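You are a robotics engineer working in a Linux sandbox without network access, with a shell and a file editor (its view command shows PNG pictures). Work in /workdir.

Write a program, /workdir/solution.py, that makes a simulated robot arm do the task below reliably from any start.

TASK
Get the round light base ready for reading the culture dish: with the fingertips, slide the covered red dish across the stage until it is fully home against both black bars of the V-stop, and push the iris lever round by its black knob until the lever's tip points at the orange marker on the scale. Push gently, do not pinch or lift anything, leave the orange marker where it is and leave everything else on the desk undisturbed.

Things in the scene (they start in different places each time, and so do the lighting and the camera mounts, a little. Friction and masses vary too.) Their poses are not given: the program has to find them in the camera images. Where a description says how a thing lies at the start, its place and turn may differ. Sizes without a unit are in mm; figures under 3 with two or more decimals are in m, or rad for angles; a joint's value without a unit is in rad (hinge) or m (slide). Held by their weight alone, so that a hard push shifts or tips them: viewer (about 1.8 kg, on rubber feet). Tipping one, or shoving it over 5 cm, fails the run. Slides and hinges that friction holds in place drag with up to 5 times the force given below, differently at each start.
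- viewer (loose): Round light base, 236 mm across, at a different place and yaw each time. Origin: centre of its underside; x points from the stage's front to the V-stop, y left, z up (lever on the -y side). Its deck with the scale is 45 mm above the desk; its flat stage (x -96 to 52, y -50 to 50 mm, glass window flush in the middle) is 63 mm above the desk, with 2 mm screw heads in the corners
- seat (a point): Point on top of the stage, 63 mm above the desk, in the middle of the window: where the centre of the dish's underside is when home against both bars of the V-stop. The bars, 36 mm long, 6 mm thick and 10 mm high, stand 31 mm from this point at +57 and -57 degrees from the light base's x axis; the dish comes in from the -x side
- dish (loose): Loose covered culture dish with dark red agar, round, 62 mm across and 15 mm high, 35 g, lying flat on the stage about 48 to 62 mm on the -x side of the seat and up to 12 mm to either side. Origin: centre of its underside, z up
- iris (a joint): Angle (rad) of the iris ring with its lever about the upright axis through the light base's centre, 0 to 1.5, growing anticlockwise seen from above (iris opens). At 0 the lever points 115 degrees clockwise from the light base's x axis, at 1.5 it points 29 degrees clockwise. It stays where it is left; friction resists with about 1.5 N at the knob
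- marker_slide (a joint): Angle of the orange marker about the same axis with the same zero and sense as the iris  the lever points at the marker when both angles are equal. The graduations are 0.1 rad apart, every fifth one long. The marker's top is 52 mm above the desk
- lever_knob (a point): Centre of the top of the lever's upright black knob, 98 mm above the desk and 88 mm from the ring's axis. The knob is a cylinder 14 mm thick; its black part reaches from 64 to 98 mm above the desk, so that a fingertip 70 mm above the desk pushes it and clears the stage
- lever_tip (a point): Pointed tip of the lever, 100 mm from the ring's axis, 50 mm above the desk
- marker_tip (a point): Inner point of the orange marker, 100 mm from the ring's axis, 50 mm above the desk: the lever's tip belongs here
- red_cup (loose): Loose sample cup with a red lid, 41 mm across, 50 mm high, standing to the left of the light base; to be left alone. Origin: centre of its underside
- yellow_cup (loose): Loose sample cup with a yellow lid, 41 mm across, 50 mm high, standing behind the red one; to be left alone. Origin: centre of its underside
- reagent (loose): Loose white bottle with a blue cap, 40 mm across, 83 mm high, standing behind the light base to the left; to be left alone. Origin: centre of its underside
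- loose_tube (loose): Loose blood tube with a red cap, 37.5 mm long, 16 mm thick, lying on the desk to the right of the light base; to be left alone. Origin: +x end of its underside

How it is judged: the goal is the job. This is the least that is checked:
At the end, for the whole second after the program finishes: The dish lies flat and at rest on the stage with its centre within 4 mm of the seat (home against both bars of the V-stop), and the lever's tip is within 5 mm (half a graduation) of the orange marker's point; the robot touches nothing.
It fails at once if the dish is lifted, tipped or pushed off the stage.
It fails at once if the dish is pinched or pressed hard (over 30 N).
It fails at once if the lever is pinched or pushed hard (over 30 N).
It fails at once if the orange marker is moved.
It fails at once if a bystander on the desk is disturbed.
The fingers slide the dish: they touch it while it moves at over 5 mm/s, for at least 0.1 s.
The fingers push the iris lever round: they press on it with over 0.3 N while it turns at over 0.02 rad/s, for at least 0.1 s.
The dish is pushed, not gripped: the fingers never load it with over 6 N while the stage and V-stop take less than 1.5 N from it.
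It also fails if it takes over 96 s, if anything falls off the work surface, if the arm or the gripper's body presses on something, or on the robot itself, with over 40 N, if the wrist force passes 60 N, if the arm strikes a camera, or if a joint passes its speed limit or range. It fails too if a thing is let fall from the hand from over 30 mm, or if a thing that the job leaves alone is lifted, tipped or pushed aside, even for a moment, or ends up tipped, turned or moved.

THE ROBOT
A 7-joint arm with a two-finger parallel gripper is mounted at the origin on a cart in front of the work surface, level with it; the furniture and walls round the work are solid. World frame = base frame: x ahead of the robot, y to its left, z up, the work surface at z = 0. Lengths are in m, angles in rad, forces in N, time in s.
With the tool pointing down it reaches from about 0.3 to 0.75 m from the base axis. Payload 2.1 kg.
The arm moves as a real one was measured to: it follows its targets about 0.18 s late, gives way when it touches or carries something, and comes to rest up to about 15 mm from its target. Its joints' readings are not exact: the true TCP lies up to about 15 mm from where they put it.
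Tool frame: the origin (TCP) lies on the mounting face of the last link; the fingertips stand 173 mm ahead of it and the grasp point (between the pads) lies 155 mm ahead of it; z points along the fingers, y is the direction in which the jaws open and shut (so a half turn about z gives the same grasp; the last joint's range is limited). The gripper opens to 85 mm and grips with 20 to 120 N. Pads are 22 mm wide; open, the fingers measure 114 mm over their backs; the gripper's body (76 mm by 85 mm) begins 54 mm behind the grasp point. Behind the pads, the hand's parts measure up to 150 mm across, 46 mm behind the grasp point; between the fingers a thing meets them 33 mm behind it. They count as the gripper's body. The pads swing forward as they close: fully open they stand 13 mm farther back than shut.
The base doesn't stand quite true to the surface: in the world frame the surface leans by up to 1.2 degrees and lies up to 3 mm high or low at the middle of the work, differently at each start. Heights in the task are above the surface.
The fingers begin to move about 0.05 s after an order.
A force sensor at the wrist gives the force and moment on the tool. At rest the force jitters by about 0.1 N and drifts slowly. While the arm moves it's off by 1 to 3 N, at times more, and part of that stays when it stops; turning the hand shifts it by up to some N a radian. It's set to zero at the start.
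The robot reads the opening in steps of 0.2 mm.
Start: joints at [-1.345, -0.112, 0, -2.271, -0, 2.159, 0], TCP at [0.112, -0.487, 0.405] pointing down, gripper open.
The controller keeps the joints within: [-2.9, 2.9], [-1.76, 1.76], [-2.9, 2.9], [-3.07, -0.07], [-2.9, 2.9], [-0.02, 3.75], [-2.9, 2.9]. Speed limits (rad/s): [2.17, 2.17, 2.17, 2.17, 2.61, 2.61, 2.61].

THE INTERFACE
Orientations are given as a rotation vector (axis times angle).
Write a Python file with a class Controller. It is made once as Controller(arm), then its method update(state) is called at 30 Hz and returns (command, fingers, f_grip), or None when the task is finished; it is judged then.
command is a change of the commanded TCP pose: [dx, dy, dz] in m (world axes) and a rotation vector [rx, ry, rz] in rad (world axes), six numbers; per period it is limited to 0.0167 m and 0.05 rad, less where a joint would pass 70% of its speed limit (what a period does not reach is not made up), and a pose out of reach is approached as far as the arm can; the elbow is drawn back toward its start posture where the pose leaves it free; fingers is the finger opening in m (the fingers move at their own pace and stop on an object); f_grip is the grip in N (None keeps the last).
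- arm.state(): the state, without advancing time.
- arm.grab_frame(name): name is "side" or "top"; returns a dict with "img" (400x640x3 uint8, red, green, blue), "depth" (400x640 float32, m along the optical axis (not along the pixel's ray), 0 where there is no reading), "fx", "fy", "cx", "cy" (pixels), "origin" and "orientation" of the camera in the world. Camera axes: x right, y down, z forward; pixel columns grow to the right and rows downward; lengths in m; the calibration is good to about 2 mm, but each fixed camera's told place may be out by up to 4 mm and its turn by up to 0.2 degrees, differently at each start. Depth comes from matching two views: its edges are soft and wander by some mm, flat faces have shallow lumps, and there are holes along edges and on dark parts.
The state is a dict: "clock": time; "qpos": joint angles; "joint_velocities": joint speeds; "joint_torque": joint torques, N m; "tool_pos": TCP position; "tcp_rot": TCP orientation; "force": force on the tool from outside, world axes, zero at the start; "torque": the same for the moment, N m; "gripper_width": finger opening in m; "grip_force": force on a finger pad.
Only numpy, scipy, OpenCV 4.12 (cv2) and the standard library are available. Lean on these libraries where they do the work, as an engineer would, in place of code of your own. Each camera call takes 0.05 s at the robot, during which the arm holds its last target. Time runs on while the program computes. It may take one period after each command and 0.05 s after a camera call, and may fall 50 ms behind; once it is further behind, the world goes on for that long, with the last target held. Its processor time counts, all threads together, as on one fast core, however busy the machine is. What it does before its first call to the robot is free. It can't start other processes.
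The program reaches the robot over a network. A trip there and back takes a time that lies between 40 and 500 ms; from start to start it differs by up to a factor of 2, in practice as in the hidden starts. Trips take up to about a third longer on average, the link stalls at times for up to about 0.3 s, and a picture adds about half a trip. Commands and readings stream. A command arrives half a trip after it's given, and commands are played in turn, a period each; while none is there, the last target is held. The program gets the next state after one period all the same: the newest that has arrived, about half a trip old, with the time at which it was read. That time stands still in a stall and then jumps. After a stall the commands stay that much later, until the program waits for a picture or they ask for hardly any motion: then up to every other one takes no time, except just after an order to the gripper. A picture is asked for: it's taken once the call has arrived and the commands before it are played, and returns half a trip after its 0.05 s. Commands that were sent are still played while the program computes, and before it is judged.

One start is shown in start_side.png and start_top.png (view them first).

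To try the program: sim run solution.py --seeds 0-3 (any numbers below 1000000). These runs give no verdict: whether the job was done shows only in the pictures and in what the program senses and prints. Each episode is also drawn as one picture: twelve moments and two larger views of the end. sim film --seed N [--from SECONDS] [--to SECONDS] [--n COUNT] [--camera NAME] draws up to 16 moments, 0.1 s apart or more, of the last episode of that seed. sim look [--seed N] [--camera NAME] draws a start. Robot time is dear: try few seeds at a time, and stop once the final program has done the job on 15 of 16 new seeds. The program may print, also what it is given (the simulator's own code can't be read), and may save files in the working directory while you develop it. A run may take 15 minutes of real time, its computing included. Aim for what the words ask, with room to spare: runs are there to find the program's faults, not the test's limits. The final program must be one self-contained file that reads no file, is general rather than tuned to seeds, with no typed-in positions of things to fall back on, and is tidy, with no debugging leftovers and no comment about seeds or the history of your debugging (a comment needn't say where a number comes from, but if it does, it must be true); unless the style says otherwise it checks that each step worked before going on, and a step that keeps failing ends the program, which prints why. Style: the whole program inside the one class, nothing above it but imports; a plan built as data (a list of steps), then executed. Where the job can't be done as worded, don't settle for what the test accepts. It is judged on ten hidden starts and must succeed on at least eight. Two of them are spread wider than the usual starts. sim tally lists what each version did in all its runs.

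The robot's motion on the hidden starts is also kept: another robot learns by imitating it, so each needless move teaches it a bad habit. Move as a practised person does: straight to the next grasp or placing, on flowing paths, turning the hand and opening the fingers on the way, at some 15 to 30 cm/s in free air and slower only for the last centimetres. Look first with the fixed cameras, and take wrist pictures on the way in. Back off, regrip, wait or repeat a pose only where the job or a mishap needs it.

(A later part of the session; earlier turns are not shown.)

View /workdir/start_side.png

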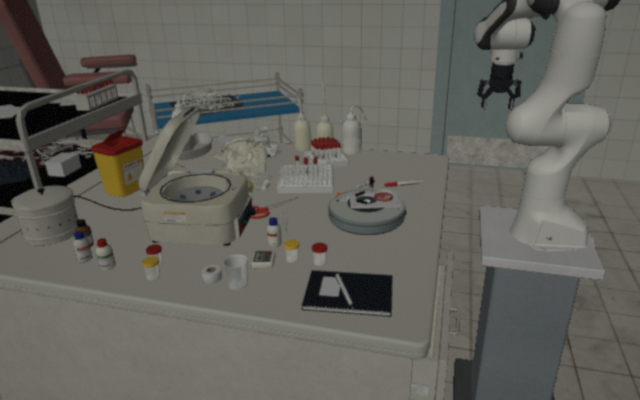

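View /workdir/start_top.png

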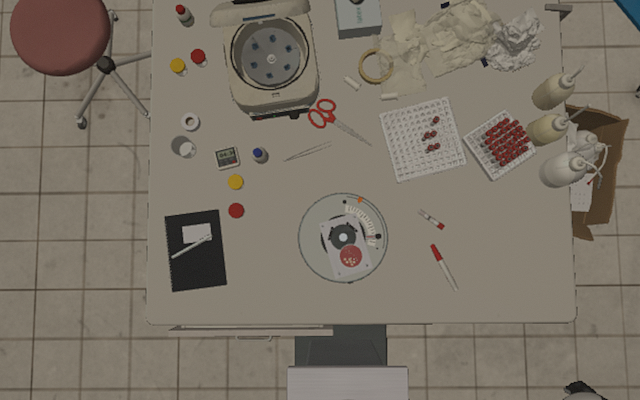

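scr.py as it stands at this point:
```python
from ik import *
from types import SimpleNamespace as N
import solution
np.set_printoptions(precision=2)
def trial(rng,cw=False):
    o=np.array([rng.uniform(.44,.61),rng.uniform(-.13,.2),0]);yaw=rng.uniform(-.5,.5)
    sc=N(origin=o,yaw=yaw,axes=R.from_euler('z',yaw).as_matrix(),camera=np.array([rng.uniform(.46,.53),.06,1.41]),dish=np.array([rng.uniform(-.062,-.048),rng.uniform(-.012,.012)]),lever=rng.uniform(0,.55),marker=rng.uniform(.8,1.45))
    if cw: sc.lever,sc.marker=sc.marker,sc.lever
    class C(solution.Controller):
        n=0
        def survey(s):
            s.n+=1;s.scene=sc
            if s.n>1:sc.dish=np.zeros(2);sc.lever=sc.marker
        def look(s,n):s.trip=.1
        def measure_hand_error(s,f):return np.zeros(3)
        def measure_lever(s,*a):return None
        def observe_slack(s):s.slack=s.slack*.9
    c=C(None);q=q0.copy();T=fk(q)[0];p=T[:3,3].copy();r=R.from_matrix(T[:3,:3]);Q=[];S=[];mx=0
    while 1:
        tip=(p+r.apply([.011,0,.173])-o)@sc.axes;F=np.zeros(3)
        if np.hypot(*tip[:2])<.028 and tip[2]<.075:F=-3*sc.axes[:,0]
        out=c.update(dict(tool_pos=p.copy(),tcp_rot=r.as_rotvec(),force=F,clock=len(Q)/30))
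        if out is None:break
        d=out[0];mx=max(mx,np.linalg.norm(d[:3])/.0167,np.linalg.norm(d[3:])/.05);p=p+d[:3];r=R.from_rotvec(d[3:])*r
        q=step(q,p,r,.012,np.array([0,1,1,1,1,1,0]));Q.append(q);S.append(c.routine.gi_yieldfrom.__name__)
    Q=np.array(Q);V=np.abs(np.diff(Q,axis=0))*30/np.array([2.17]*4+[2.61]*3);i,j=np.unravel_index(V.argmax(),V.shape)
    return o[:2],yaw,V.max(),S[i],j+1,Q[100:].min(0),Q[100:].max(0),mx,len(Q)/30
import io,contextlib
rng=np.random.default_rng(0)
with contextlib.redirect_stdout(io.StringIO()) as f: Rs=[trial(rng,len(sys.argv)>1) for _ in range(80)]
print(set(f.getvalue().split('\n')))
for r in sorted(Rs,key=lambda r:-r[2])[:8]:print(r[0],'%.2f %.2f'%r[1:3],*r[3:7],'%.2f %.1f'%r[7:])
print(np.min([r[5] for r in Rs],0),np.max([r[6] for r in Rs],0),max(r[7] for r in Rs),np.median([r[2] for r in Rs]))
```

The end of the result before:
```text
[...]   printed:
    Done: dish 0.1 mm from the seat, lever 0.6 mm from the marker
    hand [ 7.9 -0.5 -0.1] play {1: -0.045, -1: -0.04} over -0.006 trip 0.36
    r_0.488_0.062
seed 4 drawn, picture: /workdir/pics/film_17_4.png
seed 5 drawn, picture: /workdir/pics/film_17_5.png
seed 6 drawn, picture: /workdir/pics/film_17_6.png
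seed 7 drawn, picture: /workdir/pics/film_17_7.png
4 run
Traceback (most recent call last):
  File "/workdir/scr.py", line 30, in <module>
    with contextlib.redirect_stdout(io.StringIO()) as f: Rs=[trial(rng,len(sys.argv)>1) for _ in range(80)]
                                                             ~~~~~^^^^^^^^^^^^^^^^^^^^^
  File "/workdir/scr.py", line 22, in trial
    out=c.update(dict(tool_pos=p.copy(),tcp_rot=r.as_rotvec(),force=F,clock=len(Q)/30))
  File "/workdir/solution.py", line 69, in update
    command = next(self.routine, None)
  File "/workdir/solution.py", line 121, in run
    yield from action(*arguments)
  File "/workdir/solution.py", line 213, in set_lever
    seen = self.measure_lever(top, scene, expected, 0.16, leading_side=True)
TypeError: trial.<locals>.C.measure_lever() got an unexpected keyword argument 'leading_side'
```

```bash
cd /workdir; sed -i 's/def measure_lever(s,\*a)/def measure_lever(s,*a,**k)/' scr.py; python3 scr.py; python3 an.py 7 r_0.475_0.048 r_0.518_0.078 r_0.503_0.050 r_0.488_0.062 | grep -v -e reach_dish | head -c 26000
```

View /workdir/a.png

```text
{'Done: dish 0.0 mm from the seat, lever 0.0 mm from the marker', ''}
[0.46 0.11] 0.03 1.12 push_lever 7 [-0.18 -0.32 -0.13 -2.88 -0.08  2.53 -1.57] [ 0.03  0.12  0.62 -2.51  1.05  2.8   0.48] 0.67 11.2
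[0.45 0.15] -0.12 1.07 push_lever 5 [-0.14 -0.34 -0.14 -2.85 -0.12  2.51 -1.37] [ 0.1   0.08  0.72 -2.56  1.04  2.79  0.73] 0.65 11.6
[0.49 0.05] -0.06 1.04 push_lever 5 [-0.33 -0.3  -0.08 -2.89 -0.07  2.53 -1.35] [-0.15  0.12  0.53 -2.51  1.    2.79  0.33] 0.67 10.7
[0.5  0.06] 0.03 1.00 push_lever 5 [-0.37 -0.23 -0.   -2.82 -0.09  2.55 -1.69] [-0.19  0.2   0.54 -2.41  1.04  2.8   0.26] 0.69 11.1
[0.51 0.04] -0.31 0.99 push_lever 5 [-0.41 -0.18  0.01 -2.77 -0.13  2.55 -1.49] [-0.24  0.2   0.57 -2.41  1.01  2.78  0.43] 0.76 11.3
[ 0.54 -0.02] 0.09 0.98 push_lever 5 [-0.63 -0.11  0.16 -2.74 -0.1   2.61 -2.13] [-0.32  0.34  0.45 -2.25  1.06  2.81  0.1 ] 0.75 11.5
[0.49 0.06] -0.36 0.98 push_lever 5 [-0.32 -0.21 -0.1  -2.8  -0.16  2.58 -1.31] [-0.1   0.1   0.69 -2.54  1.11  2.8   0.79] 0.55 11.3
[0.51 0.19] -0.00 0.98 push_lever 7 [-0.3  -0.16  0.14 -2.64 -0.24  2.52 -1.41] [ 0.03  0.26  0.75 -2.35  0.99  2.8   0.86] 0.77 11.7
[-1.15 -0.4  -0.26 -2.99 -0.28  2.46 -2.69] [ 0.1   0.57  0.81 -2.07  1.14  2.89  1.37] 1.0428810788249532 0.7722249903877784
r_0.475_0.048 o [522.6  15.6  -1.5] yaw -9.0 dish [-60.7  -2.9] 0.08249999999999999 1.4070000000000003 [np.float64(0.31), np.float64(0.34), np.float64(0.36), np.float64(0.39), np.float64(0.4), np.float64(0.41)]
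 4.46 slide_dish [-131.5  -10.7   89.3] [-132.1  -26.9  108.8] [7.3 3.7 0.4] [-0.4  1.8  0.7]
 5.41 slide_dish [-123.8   -8.8   83.8] [-131.5  -10.1   89.7] [7.2 3.5 0.3] [ 0.2 -0.3  0.2]
 5.66 slide_dish [-114.8   -7.1   78.6] [-131.5  -10.1   89.7] [7.1 3.3 0.2] [ 0.2 -0.5 -0.1]
 5.89 slide_dish [-105.4   -5.5   74.3] [-129.2  -10.3   89.4] [ 7.   3.4 -0. ] [-0.3 -0.6  0.4]
 6.14 slide_dish [-95.6  -4.5  70.7] [-121.4   -8.7   84.7] [ 6.5  3.6 -0.6] [-0.2 -0.3 -0.1]
 6.38 slide_dish [-85.1  -4.   70.5] [-112.3   -7.    79.1] [ 6.3  3.6 -0.9] [-0.1 -0.4 -0.1]
 6.60 slide_dish [-74.6  -3.5  70.5] [-103.4   -5.1   74.7] [ 6.4  3.6 -1.1] [ 0.  -0.3 -0.6]
 6.84 slide_dish [-64.1  -3.   70.5] [-93.4  -3.8  71.5] [ 6.2  3.4 -1.2] [ 0.1 -0.8 -1. ]
 7.04 slide_dish [-53.7  -2.6  70.5] [-83.8  -2.9  71.2] [ 6.3  3.1 -1.4] [ 0.1 -0.4  0.1]
 7.23 slide_dish [-43.2  -2.1  70.5] [-74.5  -2.   71.2] [ 6.3  2.8 -1.6] [-0.2 -0.6  0.1]
 7.50 slide_dish [-35.   -1.7  70.5] [-62.6  -1.   70.5] [ 6.2  2.3 -1.5] [ 0.7 -0.4  0.2]
 7.78 slide_dish [-31.1  -1.5  70.5] [-50.2  -0.2  70.1] [ 6.3  1.8 -1.3] [-0.2 -0.6  0.1]
 8.02 slide_dish [-28.7  -1.4  70.5] [-40.    0.2  69.8] [ 6.1  1.4 -1.1] [ 0.3  0.1 -0. ]
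 8.23 slide_dish [-26.8  -1.3  70.5] [-33.1   0.4  69.4] [ 6.2  0.9 -0.8] [ 0.1 -0.5 -0.3]
 8.45 slide_dish [-24.9  -1.2  70.5] [-30.3  -0.   69.1] [ 6.2  0.6 -0.4] [-1.3 -0.2  1.1]
 8.70 slide_dish [-23.   -1.1  70.5] [-30.2  -0.   69.1] [ 6.2  0.5 -0.1] [-1.6 -0.1  0.9]
 8.93 push_lever [ 26.3 319.2  71.1] [  30.1 -216.5   69.1] [ 2.8 -7.2  0.1] [-3.  -0.2  1.4]
 9.18 push_lever [  54.4 -211.3   76.4] [  30.1 -216.3   69.1] [ 2.8 -7.2  0.1] [-3.7  0.3  1.8]
 9.28 push_lever [  75.9 -178.6   86.4] [  30.  -216.4   69.1] [ 2.8 -7.2  0.1] [-4.1  0.2  2. ]
 9.64 push_lever [  86.3 -150.5   84.3] [ 30.5 335.2  68.3] [ 2.8 -7.2  0.1] [ 1.1 -0.4  0.4]
 9.88 push_lever [  87.6 -138.3   81.4] [  44.3 -204.6   68.5] [ 2.8 -7.2  0.1] [-0.3  0.4 -0.5]
10.12 push_lever [  88.4 -127.8   81. ] [  71.4 -163.    78.4] [ 2.8 -7.2  0.1] [-0.3 -0.3  0.7]
10.35 push_lever [  88.3 -117.5   81. ] [  93.6 -141.3   79.8] [ 3.5 -6.9  1. ] [-1.1 -1.2 -0.1]
10.57 push_lever [  88.3 -107.2   81. ] [  96.2 -136.3   80.8] [ 6.  -4.3  1.1] [-0.5 -0.6  0.1]
10.82 push_lever [ 88.3 -96.9  81. ] [  95.7 -126.2   81. ] [ 6.7 -3.   0.7] [ 0.2 -0.  -0.3]
11.05 push_lever [ 88.3 -86.6  81. ] [  94.2 -116.3   81.6] [ 6.9 -2.3  0.6] [ 0.1 -0.3  0.5]
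11.28 push_lever [ 88.3 -76.4  81. ] [  93.7 -107.5   81.6] [ 7.2 -1.3  0.6] [-2.4 -0.9  0.1]
11.50 push_lever [ 88.3 -66.1  81. ] [ 93.8 -98.3  81.5] [7.9 0.1 0.5] [-2.7 -1.8  0.5]
11.75 push_lever [ 88.3 -55.8  81. ] [ 93.8 -87.5  81.5] [7.9 1.4 0.4] [-2.7 -3.3 -0. ]
11.98 push_lever [ 88.3 -45.6  81. ] [ 93.6 -77.4  81.6] [8.  2.5 0.2] [-1.5 -3.3  0.2]
12.21 push_lever [ 88.3 -35.3  81. ] [ 92.8 -67.2  81.5] [8.1 3.5 0.1] [-0.7 -3.5  1.3]
12.43 push_lever [ 88.3 -25.1  81. ] [ 90.5 -56.8  81.3] [8.  3.8 0. ] [-1.1 -3.5  0. ]
12.67 push_lever [ 88.3 -14.9  81. ] [ 89.2 -45.7  81. ] [7.8 3.6 0. ] [-0.5 -4.4 -0.4]
12.90 push_lever [88.3 -6.3 81. ] [ 88.5 -34.3  80.8] [7.8 3.6 0.1] [-0.8 -3.4 -1.2]
13.11 push_lever [88.3 -6.1 81. ] [ 87.9 -24.1  80.5] [7.8 3.6 0.1] [-0.4 -3.  -1.3]
14.05 withdraw   [86.2 -3.8 80.2] [86.3 -1.2 80. ] [ 6.2 -1.5  1.1] [-0.1 -2.4 -0.6]
14.28 withdraw   [ 90.5 -26.2  88.8] [86.3 -1.2 80. ] [ 6.2 -1.5  1.1] [-0.3 -2.6 -0.6]
14.52 withdraw   [ 98.7 -37.6 133.5] [86.4 -1.2 80. ] [ 6.2 -1.5  1.1] [-0.5 -1.9 -0.5]
14.68 withdraw   [137.2 -63.7 159.4] [87.2 -2.1 80.1] [ 6.2 -1.5  1.1] [ 0.  -0.8  0.2]
14.98 withdraw   [165.4 -73.4 163.9] [102.3 -16.5  90.5] [ 6.2 -1.5  1.1] [ 1.2 -0.5 -1.5]
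15.20 withdraw   [171.7 -75.1 164.1] [118.4 -29.5 132.3] [ 6.2 -1.5  1.1] [-1.2 -0.4  0.4]
16.12 push_lever [170.3 -71.5 165.1] [174.  -67.5 159.4] [-0.1 -1.9  0. ] [-0.3 -1.  -0.2]
16.36 push_lever [152.  -65.7 164.4] [174.  -67.5 159.4] [-0.1 -1.9  0. ] [-0.1 -1.1 -0.3]
16.57 push_lever [123.7 -52.2 162.8] [174.  -67.5 159.4] [-0.1 -1.9  0. ] [ 0.3 -0.9 -0.5]
16.84 push_lever [100.2 -31.4 160.4] [167.7 -67.1 158.6] [-0.1 -1.9  0. ] [-0.5 -2.  -0.2]
17.04 push_lever [ 85.5  -1.  156.5] [143.2 -63.2 157.3] [-0.1 -1.9  0. ] [ 0.1 -1.1  0.4]
17.31 push_lever [ 84.1  35.3 150.1] [106.5 -48.  161.2] [-0.1 -1.9  0. ] [ 0.  -1.8  1.4]
17.55 push_lever [ 94.7  64.6 134.3] [ 85.5 -24.4 159.5] [-0.1 -1.9  0. ] [-0.5 -2.   1.2]
17.78 push_lever [ 94.9  63.7 103.8] [ 77.   12.6 154. ] [-0.1 -1.9  0. ] [ 0.4 -0.  -1.2]
17.98 push_lever [94.4 60.7 85.6] [ 77.1  44.1 146.8] [-0.1 -1.9  0. ] [ 0.3 -1.  -0.8]
18.23 push_lever [93.4 53.7 79.2] [ 85.   70.8 127. ] [-0.1 -1.9  0. ] [0.3 0.6 0.6]
18.47 push_lever [92.8 43.6 79.2] [89.9 66.8 93.7] [-0.1 -1.9  0. ] [ 1.5 -0.9 -0.8]
18.72 push_lever [92.9 34.1 79.2] [89.7 58.9 75.8] [ 1.5 -2.8  0.8] [ 0.5 -0.7 -0.4]
18.92 push_lever [92.9 33.5 79.2] [89.8 53.4 74.9] [ 1.9 -2.7  1.4] [-0.  -0.3  0.1]
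19.15 set_lever  [92.9 33.5 79.2] [92.8 40.8 75.2] [ 1.9 -2.7  1.4] [-0.1 -0.8 -0.3]
19.42 set_lever  [92.9 33.5 79.2] [95.5 32.9 75. ] [ 1.9 -2.7  1.4] [ 0.6 -0.5  0.6]
19.64 set_lever  [92.9 33.5 79.2] [95.6 32.8 75. ] [ 1.9 -2.7  1.4] [ 0.8 -0.3  0.3]
19.87 set_lever  [94.6 30.7 76.9] [95.7 32.8 75. ] [-0.8 -0.9  5.6] [ 0.9 -0.4  0.6]
20.11 set_lever  [92.9 28.1 79.2] [95.7 32.8 75.1] [-0.8 -0.9  5.6] [ 0.7 -0.5  0.4]
20.35 set_lever  [92.9 28.1 79.2] [95.9 32.5 75.1] [-0.8 -0.9  5.6] [ 0.9 -0.1  0. ]
20.54 set_lever  [92.9 28.1 79.2] [96.4 32.  75.2] [-0.9 -0.7  5.7] [ 1.3  0.5 -0.1]
20.82 set_lever  [92.9 28.1 79.2] [96.7 31.3 75.2] [-1.2 -0.4  5.9] [ 0.9  0.1 -0.4]
21.03 set_lever  [92.9 28.1 79.2] [96.7 31.3 75.2] [-2.8 -1.1  7.1] [ 1.   0.2 -0.2]
21.22 set_lever  [92.9 28.1 79.2] [96.7 31.3 75.3] [-4.2 -1.6  8.3] [ 1.2 -0.2 -0.2]
21.52 set_lever  [92.9 28.1 79.2] [96.7 31.3 75.4] [-5.3 -1.9  9.1] [ 1.3  0.  -0.7]
21.73 set_lever  [92.9 28.1 79.2] [96.5 31.2 75.8] [-6.6 -2.4 10. ] [ 1.2  0.1 -1.4]
21.97 set_lever  [92.9 28.1 79.2] [96.4 30.9 76.3] [-7.8 -2.7 10.8] [ 1.3  0.2 -1.8]
22.22 set_lever  [92.9 28.1 79.2] [96.3 30.7 77.1] [-8.9 -3.  11.3] [ 1.3  0.5 -2. ]
22.43 set_lever  [92.9 28.1 79.2] [96.2 30.5 78.1] [-10.   -3.3  11.6] [ 1.2  0.5 -1.5]
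22.68 set_lever  [92.9 28.1 79.2] [96. 30. 79.] [-11.   -3.4  11.6] [ 1.4  0.4 -2. ]
22.91 set_lever  [92.9 28.1 79.2] [95.7 29.2 79.6] [-11.8  -3.4  11.4] [ 1.8 -0.  -2.2]
23.12 withdraw   [93.3 29.1 79.3] [95.4 28.5 79.9] [-12.3  -3.2  11.3] [ 2.1 -0.4 -2.4]
23.32 withdraw   [103.8  45.3  83.8] [95.2 27.7 80. ] [-12.3  -3.2  11.3] [ 2.4 -0.6 -2.7]
23.61 withdraw   [ 99.3  32.  121.3] [94.9 27.2 80. ] [-12.3  -3.2  11.3] [ 2.9 -1.3 -2.9]
23.81 withdraw   [102.4 -19.6 148.6] [94.9 27.4 80.3] [-12.3  -3.2  11.3] [ 1.9 -1.9 -2. ]
24.07 withdraw   [135.6 -57.8 160.7] [99.6 41.3 93.3] [-12.3  -3.2  11.3] [ 0.8  0.1 -1. ]
24.31 withdraw   [163.7 -71.9 163.7] [102.   26.2 130.9] [-12.3  -3.2  11.3] [1.7 2.1 0.5]
24.54 withdraw   [171.8 -74.9 164.1] [117.3 -28.9 160.2] [-12.3  -3.2  11.3] [-0.6 -2.  -0.3]
r_0.518_0.078 o [488.3 155.8   2.9] yaw -17.0 dish [-53.4  -2.8] 0.44549999999999995 1.1265 [np.float64(0.31), np.float64(0.36), np.float64(0.46), np.float64(0.47), np.float64(0.5)]
 6.43 slide_dish [-117.9   -9.3   85. ] [-124.8  -10.6   89.9] [4.1 6.1 0.2] [ 0.8 -0.3  0.2]
 6.69 slide_dish [-109.1   -7.4   79.6] [-124.7  -10.7   89.9] [4.1 6.1 0.2] [0.9 0.  0.2]
 6.92 slide_dish [-99.8  -5.8  75. ] [-124.4  -10.9   90.1] [4.1 6.  0.2] [0.8 0.1 0.4]
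 7.15 slide_dish [-90.1  -4.6  71.3] [-119.1  -11.2   88. ] [ 3.6  6.5 -0.2] [ 0.9 -0.3  0.1]
 7.37 slide_dish [-79.7  -4.2  70.4] [-111.7   -9.9   82.7] [ 3.2  7.1 -0.5] [ 0.9  0.2 -0. ]
 7.61 slide_dish [-69.2  -3.6  70.4] [-102.7   -8.    77.6] [ 3.1  7.4 -0.6] [0.7 0.4 0.2]
 7.85 slide_dish [-58.7  -3.1  70.4] [-93.4  -5.9  73.4] [ 3.1  7.4 -0.6] [0.9 0.3 0.2]
 8.06 slide_dish [-48.2  -2.5  70.5] [-85.   -4.4  71.1] [ 3.   7.3 -0.7] [ 1.   0.1 -0.2]
 8.22 slide_dish [-38.2  -2.   70.5] [-77.6  -2.9  70.9] [ 3.   6.8 -0.9] [0.8 0.5 0.3]
 8.55 slide_dish [-32.7  -1.7  70.5] [-63.2  -0.5  70.9] [ 3.   6.1 -1. ] [ 0.2 -0.1 -0.2]
 8.78 slide_dish [-29.8  -1.6  70.5] [-52.7   0.9  70.6] [ 3.1  5.2 -1. ] [0.6 0.5 0.7]
 8.98 slide_dish [-27.7  -1.5  70.5] [-43.8   1.9  70.2] [ 3.   4.2 -0.8] [ 1.   0.5 -0.3]
 9.22 slide_dish [-25.8  -1.4  70.5] [-36.1   2.3  69.3] [ 3.   3.4 -0.4] [ 0.7 -0.1  1.2]
 9.49 slide_dish [-23.9  -1.3  70.5] [-32.4   1.5  69.1] [ 3.1  3.  -0. ] [0.4 0.1 0.6]
 9.72 slide_dish [-22.1  -1.2  70.5] [-30.2   0.5  69.2] [3.1 2.9 0.2] [-0.4  0.2  0.6]
 9.95 slide_dish [-20.2  -1.1  70.5] [-30.1   0.5  69.1] [3.6 2.8 0.3] [-1.   0.2  0.4]
10.18 push_lever [ 25.9 338.3  71.2] [ 30.  359.7  69.2] [ 5.2 -5.8  0. ] [-2.2  0.8  0.8]
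10.40 push_lever [  51.9 -190.9   75. ] [ 29.9 359.8  69.1] [ 5.2 -5.8  0. ] [-3.3  0.9  1.1]
10.66 push_lever [  68.1 -150.1   84.6] [ 29.8 359.7  69.1] [ 5.2 -5.8  0. ] [-4.6  0.9  1.7]
10.87 push_lever [  85.3 -114.9   88.6] [ 30.  359.6  69. ] [ 5.2 -5.8  0. ] [-2.9  0.1  2.6]
11.10 push_lever [ 86.6 -92.7  83.1] [ 35.4 354.8  68. ] [ 5.2 -5.8  0. ] [1.5 1.8 0.4]
11.36 push_lever [ 87.7 -81.5  81.4] [  56.6 -152.4   73.6] [ 5.2 -5.8  0. ] [-1.1  0.2 -0.5]
11.57 push_lever [ 88.4 -71.1  80.9] [  76.3 -107.7   81.3] [ 5.2 -5.8  0. ] [ 0.3 -0.8 -0.9]
11.82 push_lever [ 88.3 -60.8  81. ] [ 95.6 -86.9  80.6] [ 5.6 -3.9  0.7] [ 0.4 -0.9 -0.1]
12.03 push_lever [ 88.3 -50.5  81. ] [ 96.6 -81.9  81.2] [ 7.1 -1.   0.7] [ 0.5 -0.1  0.1]
12.19 push_lever [ 88.3 -40.2  81. ] [ 96.5 -75.7  80.9] [7.4 0.3 0.5] [ 0.6  0.2 -0.1]
12.52 push_lever [ 88.3 -29.9  81. ] [ 95.9 -61.7  80.8] [7.4 1.3 0.5] [ 0.7 -0.3 -0.2]
12.71 push_lever [ 88.2 -19.6  81. ] [ 94.6 -54.3  80.9] [7.3 2.5 0.7] [-1.  -1.2  0.9]
12.96 push_lever [88.3 -9.3 81. ] [ 94.3 -44.3  80.9] [7.4 3.9 0.7] [-1.1 -1.4  0.6]
13.21 push_lever [88.3 -6.1 81. ] [ 92.8 -34.   80.5] [7.2 4.4 0.7] [-0.2 -0.8  0.1]
13.45 push_lever [88.3 -6.1 81. ] [ 92.4 -23.5  80.4] [7.2 4.4 0.7] [ 0.3 -1.8  0.7]
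14.40 set_lever  [88.9 -2.1 80.9] [91.9 -5.9 80.4] [5.3 7.4 1.2] [ 1.1 -2.4  0.2]
14.73 set_lever  [88.3 -1.3 81. ] [91.9 -6.  80.4] [5.3 7.4 1.2] [ 1.  -2.3  0.3]
14.97 set_lever  [88.3 -1.3 81. ] [91.7 -5.6 80.5] [5.3 7.4 1.1] [ 1.3 -3.2 -0.3]
15.19 set_lever  [88.3 -1.3 81. ] [91.5 -3.2 80.4] [4.9 7.6 1.2] [ 1.9 -3.5 -0.5]
15.43 withdraw   [89.4 -8.1 81.3] [91.4 -1.6 80.5] [4.7 7.7 1.2] [ 1.6 -3.6  0.1]
15.65 withdraw   [100.2 -26.   97.8] [91.4 -1.4 80.5] [4.7 7.7 1.2] [ 1.8 -3.5 -0.1]
15.88 withdraw   [122.2 -31.5 143.7] [91.4 -1.2 80.5] [4.7 7.7 1.2] [ 1.8 -3.7  0. ]
16.09 withdraw   [160.3 -37.1 158.2] [91.8 -1.6 80.3] [4.7 7.7 1.2] [ 1.8 -1.6  0.1]
16.37 withdraw   [174.7 -38.5 159.6] [94.6 -9.9 88.5] [4.7 7.7 1.2] [ 1.   0.2 -2. ]
16.59 withdraw   [174.8 -38.6 159.6] [113.7 -14.8 132. ] [4.7 7.7 1.2] [ 2.5 -1.2  0.2]
r_0.503_0.050 o [478.9   7.4   0.3] yaw -5.0 dish [-48.4   2.9] 0.357 0.8775 [np.float64(0.23), np.float64(0.26), np.float64(0.3), np.float64(0.36), np.float64(0.39)]
 4.98 slide_dish [-115.4    4.    86. ] [-117.4    4.    87.3] [6.5 1.4 0.1] [-1.2 -0.3 -0.2]
 5.20 slide_dish [-106.5    4.6   80.5] [-117.4    3.9   87.3] [6.5 1.4 0.1] [-1.1 -0.3 -0. ]
 5.42 slide_dish [-97.    5.   75.9] [-117.1    3.9   87.4] [6.5 1.4 0.1] [-1.  -0.3  0.2]
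 5.67 slide_dish [-87.3   5.3  72.1] [-112.6    4.7   85.4] [ 6.3  1.4 -0.2] [-0.8 -0.1  0.7]
 5.91 slide_dish [-77.    4.6  70.4] [-104.9    6.3   80.7] [ 6.2  0.9 -0.4] [-1.  -0.   0.1]
 6.12 slide_dish [-66.6   4.   70.4] [-96.5   6.5  76.9] [ 6.2  0.5 -0.6] [-1.4 -0.4  0.2]
 6.37 slide_dish [-56.1   3.4  70.4] [-85.9   5.3  72.8] [ 6.1  0.7 -0.9] [-1.2 -0.1 -0.2]
 6.62 slide_dish [-45.6   2.7  70.5] [-73.9   1.5  71.7] [ 6.1  1.7 -1.3] [-0.7 -0.9 -0.4]
 6.84 slide_dish [-36.3   2.2  70.5] [-63.4   1.   71.5] [ 6.1  2.6 -1.5] [-0.5 -0.2  0.3]
 7.06 slide_dish [-31.8   1.9  70.5] [-53.5   1.7  71.3] [ 6.1  2.7 -1.7] [-1.3 -0.   0.7]
 7.32 slide_dish [-29.2   1.7  70.5] [-41.6   2.9  70.7] [ 6.   2.4 -1.7] [-1.2  0.5  0.9]
 7.55 slide_dish [-27.2   1.6  70.5] [-34.1   3.3  69.7] [ 6.2  2.1 -1.4] [-1.  -0.6  0.1]
 7.77 slide_dish [-25.3   1.5  70.5] [-30.5   3.3  69.2] [ 6.1  1.8 -1. ] [-0.8 -0.2  0.5]
 8.00 push_lever [ 27.2 353.1  70.1] [ 29.4 373.   69.1] [ 5.  -6.3  0.1] [-3.3 -0.2  2.3]
 8.21 push_lever [ 50.3 373.9  74.7] [ 29.4 373.   69.2] [ 5.  -6.3  0.1] [-3.8  0.1  1.8]
 8.47 push_lever [  63.2 -132.2   84. ] [ 29.3 373.1  69.2] [ 5.  -6.3  0.1] [-4.1  0.7  1.9]
 8.67 push_lever [ 83.7 -97.   87.9] [ 29.8 373.2  68.9] [ 5.  -6.3  0.1] [-0.7  0.2  0.4]
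 8.95 push_lever [ 86.9 -75.7  82.4] [  41.8 -155.7   70.2] [ 5.  -6.3  0.1] [-2.2  1.5  0.1]
 9.13 push_lever [ 88.  -64.9  81.1] [  60.4 -107.8   76.8] [ 5.  -6.3  0.1] [-1.3 -0.5  0.8]
 9.39 push_lever [ 88.3 -54.5  81. ] [ 91.8 -81.3  79.6] [ 5.  -6.3  0.1] [-0.7 -1.6 -0.9]
 9.64 push_lever [ 88.3 -44.3  81. ] [ 93.2 -71.2  81.6] [ 6.3 -4.1  0.4] [-0.7  0.   0. ]
 9.86 push_lever [ 88.3 -34.   81. ] [ 90.8 -62.1  80.1] [ 6.3 -3.7  0.4] [-0.9  0.6 -0.1]
10.08 push_lever [ 88.3 -23.7  81. ] [ 91.7 -51.7  79.5] [ 6.3 -3.6  0.9] [-1.2  0.1  1.4]
10.34 push_lever [ 88.3 -13.5  81. ] [ 91.4 -41.1  79.6] [ 6.6 -2.6  1.2] [-2.7 -0.5  0.9]
10.48 push_lever [88.3 -6.1 81. ] [ 91.3 -35.9  79.7] [ 6.7 -1.7  1.4] [-2.4  0.3  0.7]
10.78 push_lever [88.3 -6.1 81. ] [ 91.2 -23.6  79.7] [ 6.7 -1.7  1.4] [-2.1 -1.8  0. ]
11.74 set_lever  [88.8 -4.4 80.7] [90.5 -6.  79.5] [6.  0.4 2.6] [-1.9 -1.6  0.4]
11.97 set_lever  [88.3 -3.8 81. ] [90.5 -6.  79.5] [6.  0.4 2.6] [-2.  -1.5  0.4]
12.19 set_lever  [88.3 -3.8 81. ] [90.2 -5.7 79.7] [6.  0.4 2.6] [-1.7 -2.5 -0.6]
12.36 set_lever  [88.3 -3.8 81. ] [89.7 -4.9 79.9] [5.9 0.4 2.6] [-1.4 -3.   0.1]
12.68 withdraw   [ 90.  -17.1  82.2] [89.5 -4.3 80. ] [5.9 0.4 2.6] [-1.5 -2.6 -0.1]
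12.88 withdraw   [101.4 -28.6 110.8] [89.5 -4.3 80. ] [5.9 0.4 2.6] [-1.5 -2.7 -0.2]
13.12 withdraw   [136.9 -31.4 150.1] [89.6 -4.4 80. ] [5.9 0.4 2.6] [-1.2 -2.4 -0.6]
13.35 withdraw   [170.5 -32.9 158.3] [90.8 -7.1 78.9] [5.9 0.4 2.6] [-0.4 -0.2 -0.4]
13.61 withdraw   [178.7 -33.1 158.7] [105.2 -13.2 101.9] [5.9 0.4 2.6] [-0.4  1.3 -1.6]
r_0.488_0.062 o [525.4  35.9   3.3] yaw -11.0 dish [-57.5   8.8] 0.411 1.0859999999999999 [np.float64(0.21), np.float64(0.25), np.float64(0.31), np.float64(0.37), np.float64(0.36)]
 4.43 slide_dish [-128.2   11.3   93.3] [-125.5   -3.8  114.8] [6.8 5.2 0.6] [0.4 1.2 0.4]
 5.36 slide_dish [-121.2   12.4   86.8] [-128.3   12.4   93.8] [6.8 4.7 0.4] [-0.7 -0.1  0.1]
 5.58 slide_dish [-112.8   13.5   80.6] [-128.   12.   94.] [6.7 4.6 0.3] [-0.8  0.2 -0.2]
 5.82 slide_dish [-103.7   14.4   75.4] [-123.2   11.8   91.4] [ 6.2  4.8 -0.1] [-0.9 -0.2  0.3]
 5.99 slide_dish [-94.1  14.6  71.3] [-118.1   12.2   86.5] [ 5.9  5.  -0.6] [-0.5 -0.2  0.1]
 6.28 slide_dish [-83.9  12.8  70.5] [-107.7   13.8   78.9] [ 6.   5.1 -0.8] [-1.  -0.3  0.6]
 6.52 slide_dish [-73.5  11.3  70.5] [-98.8  15.   74. ] [ 5.9  5.  -0.9] [-0.7  0.1  0.1]
 6.74 slide_dish [-63.1   9.7  70.5] [-89.   14.3  71.4] [ 5.7  4.9 -1.2] [-0.9 -0.7 -0.1]
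 6.97 slide_dish [-52.7   8.1  70.5] [-78.7  13.6  71.1] [ 5.5  4.5 -1.3] [-1.  -0.1  0.7]
 7.22 slide_dish [-42.3   6.5  70.5] [-67.7  13.   70.9] [ 5.7  3.7 -1.4] [-0.3  0.3  0.4]
 7.45 slide_dish [-34.4   5.3  70.5] [-58.1  12.2  70.3] [ 5.4  2.9 -1.3] [-0.5  0.  -0.1]
 7.68 slide_dish [-30.7   4.7  70.5] [-47.3  10.8  70. ] [ 5.2  2.1 -1.1] [-0.7  0.6 -0.3]
 7.92 slide_dish [-28.3   4.3  70.5] [-37.4   8.9  69.6] [ 5.1  1.3 -0.9] [-0.8  0.2 -0.2]
 8.14 slide_dish [-26.4   4.   70.5] [-32.5   7.2  69.2] [ 5.1  0.8 -0.5] [-0.8  0.   0.1]
 8.38 slide_dish [-24.6   3.8  70.5] [-29.5   5.8  69.3] [ 5.   0.5 -0.2] [-0.3  0.1 -0. ]
 8.56 slide_dish [-22.7   3.5  70.5] [-29.2   5.6  69.3] [5.1 0.4 0. ] [-1.2  0.4  0.3]
 8.86 push_lever [ 24.5 328.3  70.7] [ 29.6 348.   69.3] [ 5.2 -6.   0.1] [-2.6  1.   0.6]
 9.07 push_lever [ 44.8 343.4  74.2] [ 29.5 348.1  69.3] [ 5.2 -6.   0.1] [-3.7  1.5  0.9]
 9.32 push_lever [  61.  -168.6   82.6] [ 29.5 348.1  69.2] [ 5.2 -6.   0.1] [-4.2  1.7  1.2]
 9.55 push_lever [  75.8 -127.3   87.2] [ 30.5 344.6  68.5] [ 5.2 -6.   0.1] [0.8 1.1 0.3]
 9.73 push_lever [ 87.  -98.6  84.6] [ 38.6 348.2  68.8] [ 5.2 -6.   0.1] [-0.4  0.7 -1.1]
 9.99 push_lever [ 87.3 -84.9  81.6] [  58.  -138.1   76.5] [ 5.2 -6.   0.1] [0.1 0.5 0.1]
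10.23 push_lever [ 88.4 -74.4  81. ] [  85.1 -100.6   80.4] [ 5.2 -6.   0.1] [-0.5  0.  -0.4]
10.48 push_lever [ 88.3 -64.1  81. ] [ 96.2 -88.   82.1] [ 6.6 -3.2  0.4] [-0.5 -0.7  0.2]
10.72 push_lever [ 88.3 -53.8  81. ] [ 93.  -79.   81.2] [ 7.2 -1.9  0.1] [-1.4  0.   0.4]
10.95 push_lever [ 88.3 -43.6  81. ] [ 93.6 -68.4  80.5] [ 7.  -1.3  0.3] [-0.2 -0.2 -0.8]
11.18 push_lever [ 88.3 -33.3  81. ] [ 91.4 -58.   80.5] [ 7.5 -0.3  0.4] [-2.5 -0.6  1.1]
11.37 push_lever [ 88.3 -23.   81. ] [ 91.5 -51.7  80.6] [7.6 0.4 0.5] [-2.4 -0.4  0.1]
11.65 push_lever [ 88.3 -12.8  81. ] [ 91.2 -40.5  80.5] [7.7 0.9 0.5] [-1.9 -0.8  0.5]
11.89 push_lever [88.3 -6.1 81. ] [ 90.9 -32.8  80.4] [7.5 1.5 0.7] [-2.3 -1.2  0.5]
12.09 push_lever [88.3 -6.1 81. ] [ 90.8 -27.6  80.5] [7.5 1.5 0.7] [-1.9 -1.8  0.4]
13.06 set_lever  [88.3 -4.2 81. ] [89.  -5.6 80.3] [6.9 1.8 1.1] [-0.9 -1.7  0.1]
13.29 set_lever  [88.3 -4.2 81. ] [88.9 -5.6 80.3] [6.9 1.8 1.1] [-0.9 -1.7  0.1]
13.54 withdraw   [88.4 -6.7 81.1] [88.9 -4.8 80.4] [6.8 1.8 1.1] [-0.9 -2.5 -0.6]
13.78 withdraw   [ 94.2 -28.1  88.8] [88.8 -4.3 80.4] [6.8 1.8 1.1] [-1.  -2.2 -0.5]
14.01 withdraw   [103.8 -30.8 134.8] [89.1 -4.3 80.4] [6.8 1.8 1.1] [-1.1 -1.4 -0.8]
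14.23 withdraw   [145.6 -38.8 163.7] [91.3 -9.2 79.5] [6.8 1.8 1.1] [-1.   0.1 -0.7]
14.45 withdraw   [171.1 -41.7 168.2] [102.8 -13.5 102.8] [6.8 1.8 1.1] [-1.  -0.1 -3. ]
14.70 withdraw   [174.1 -42.  168.4] [133.6 -22.2 155. ] [6.8 1.8 1.1] [-1.2  0.1  2. ]
```

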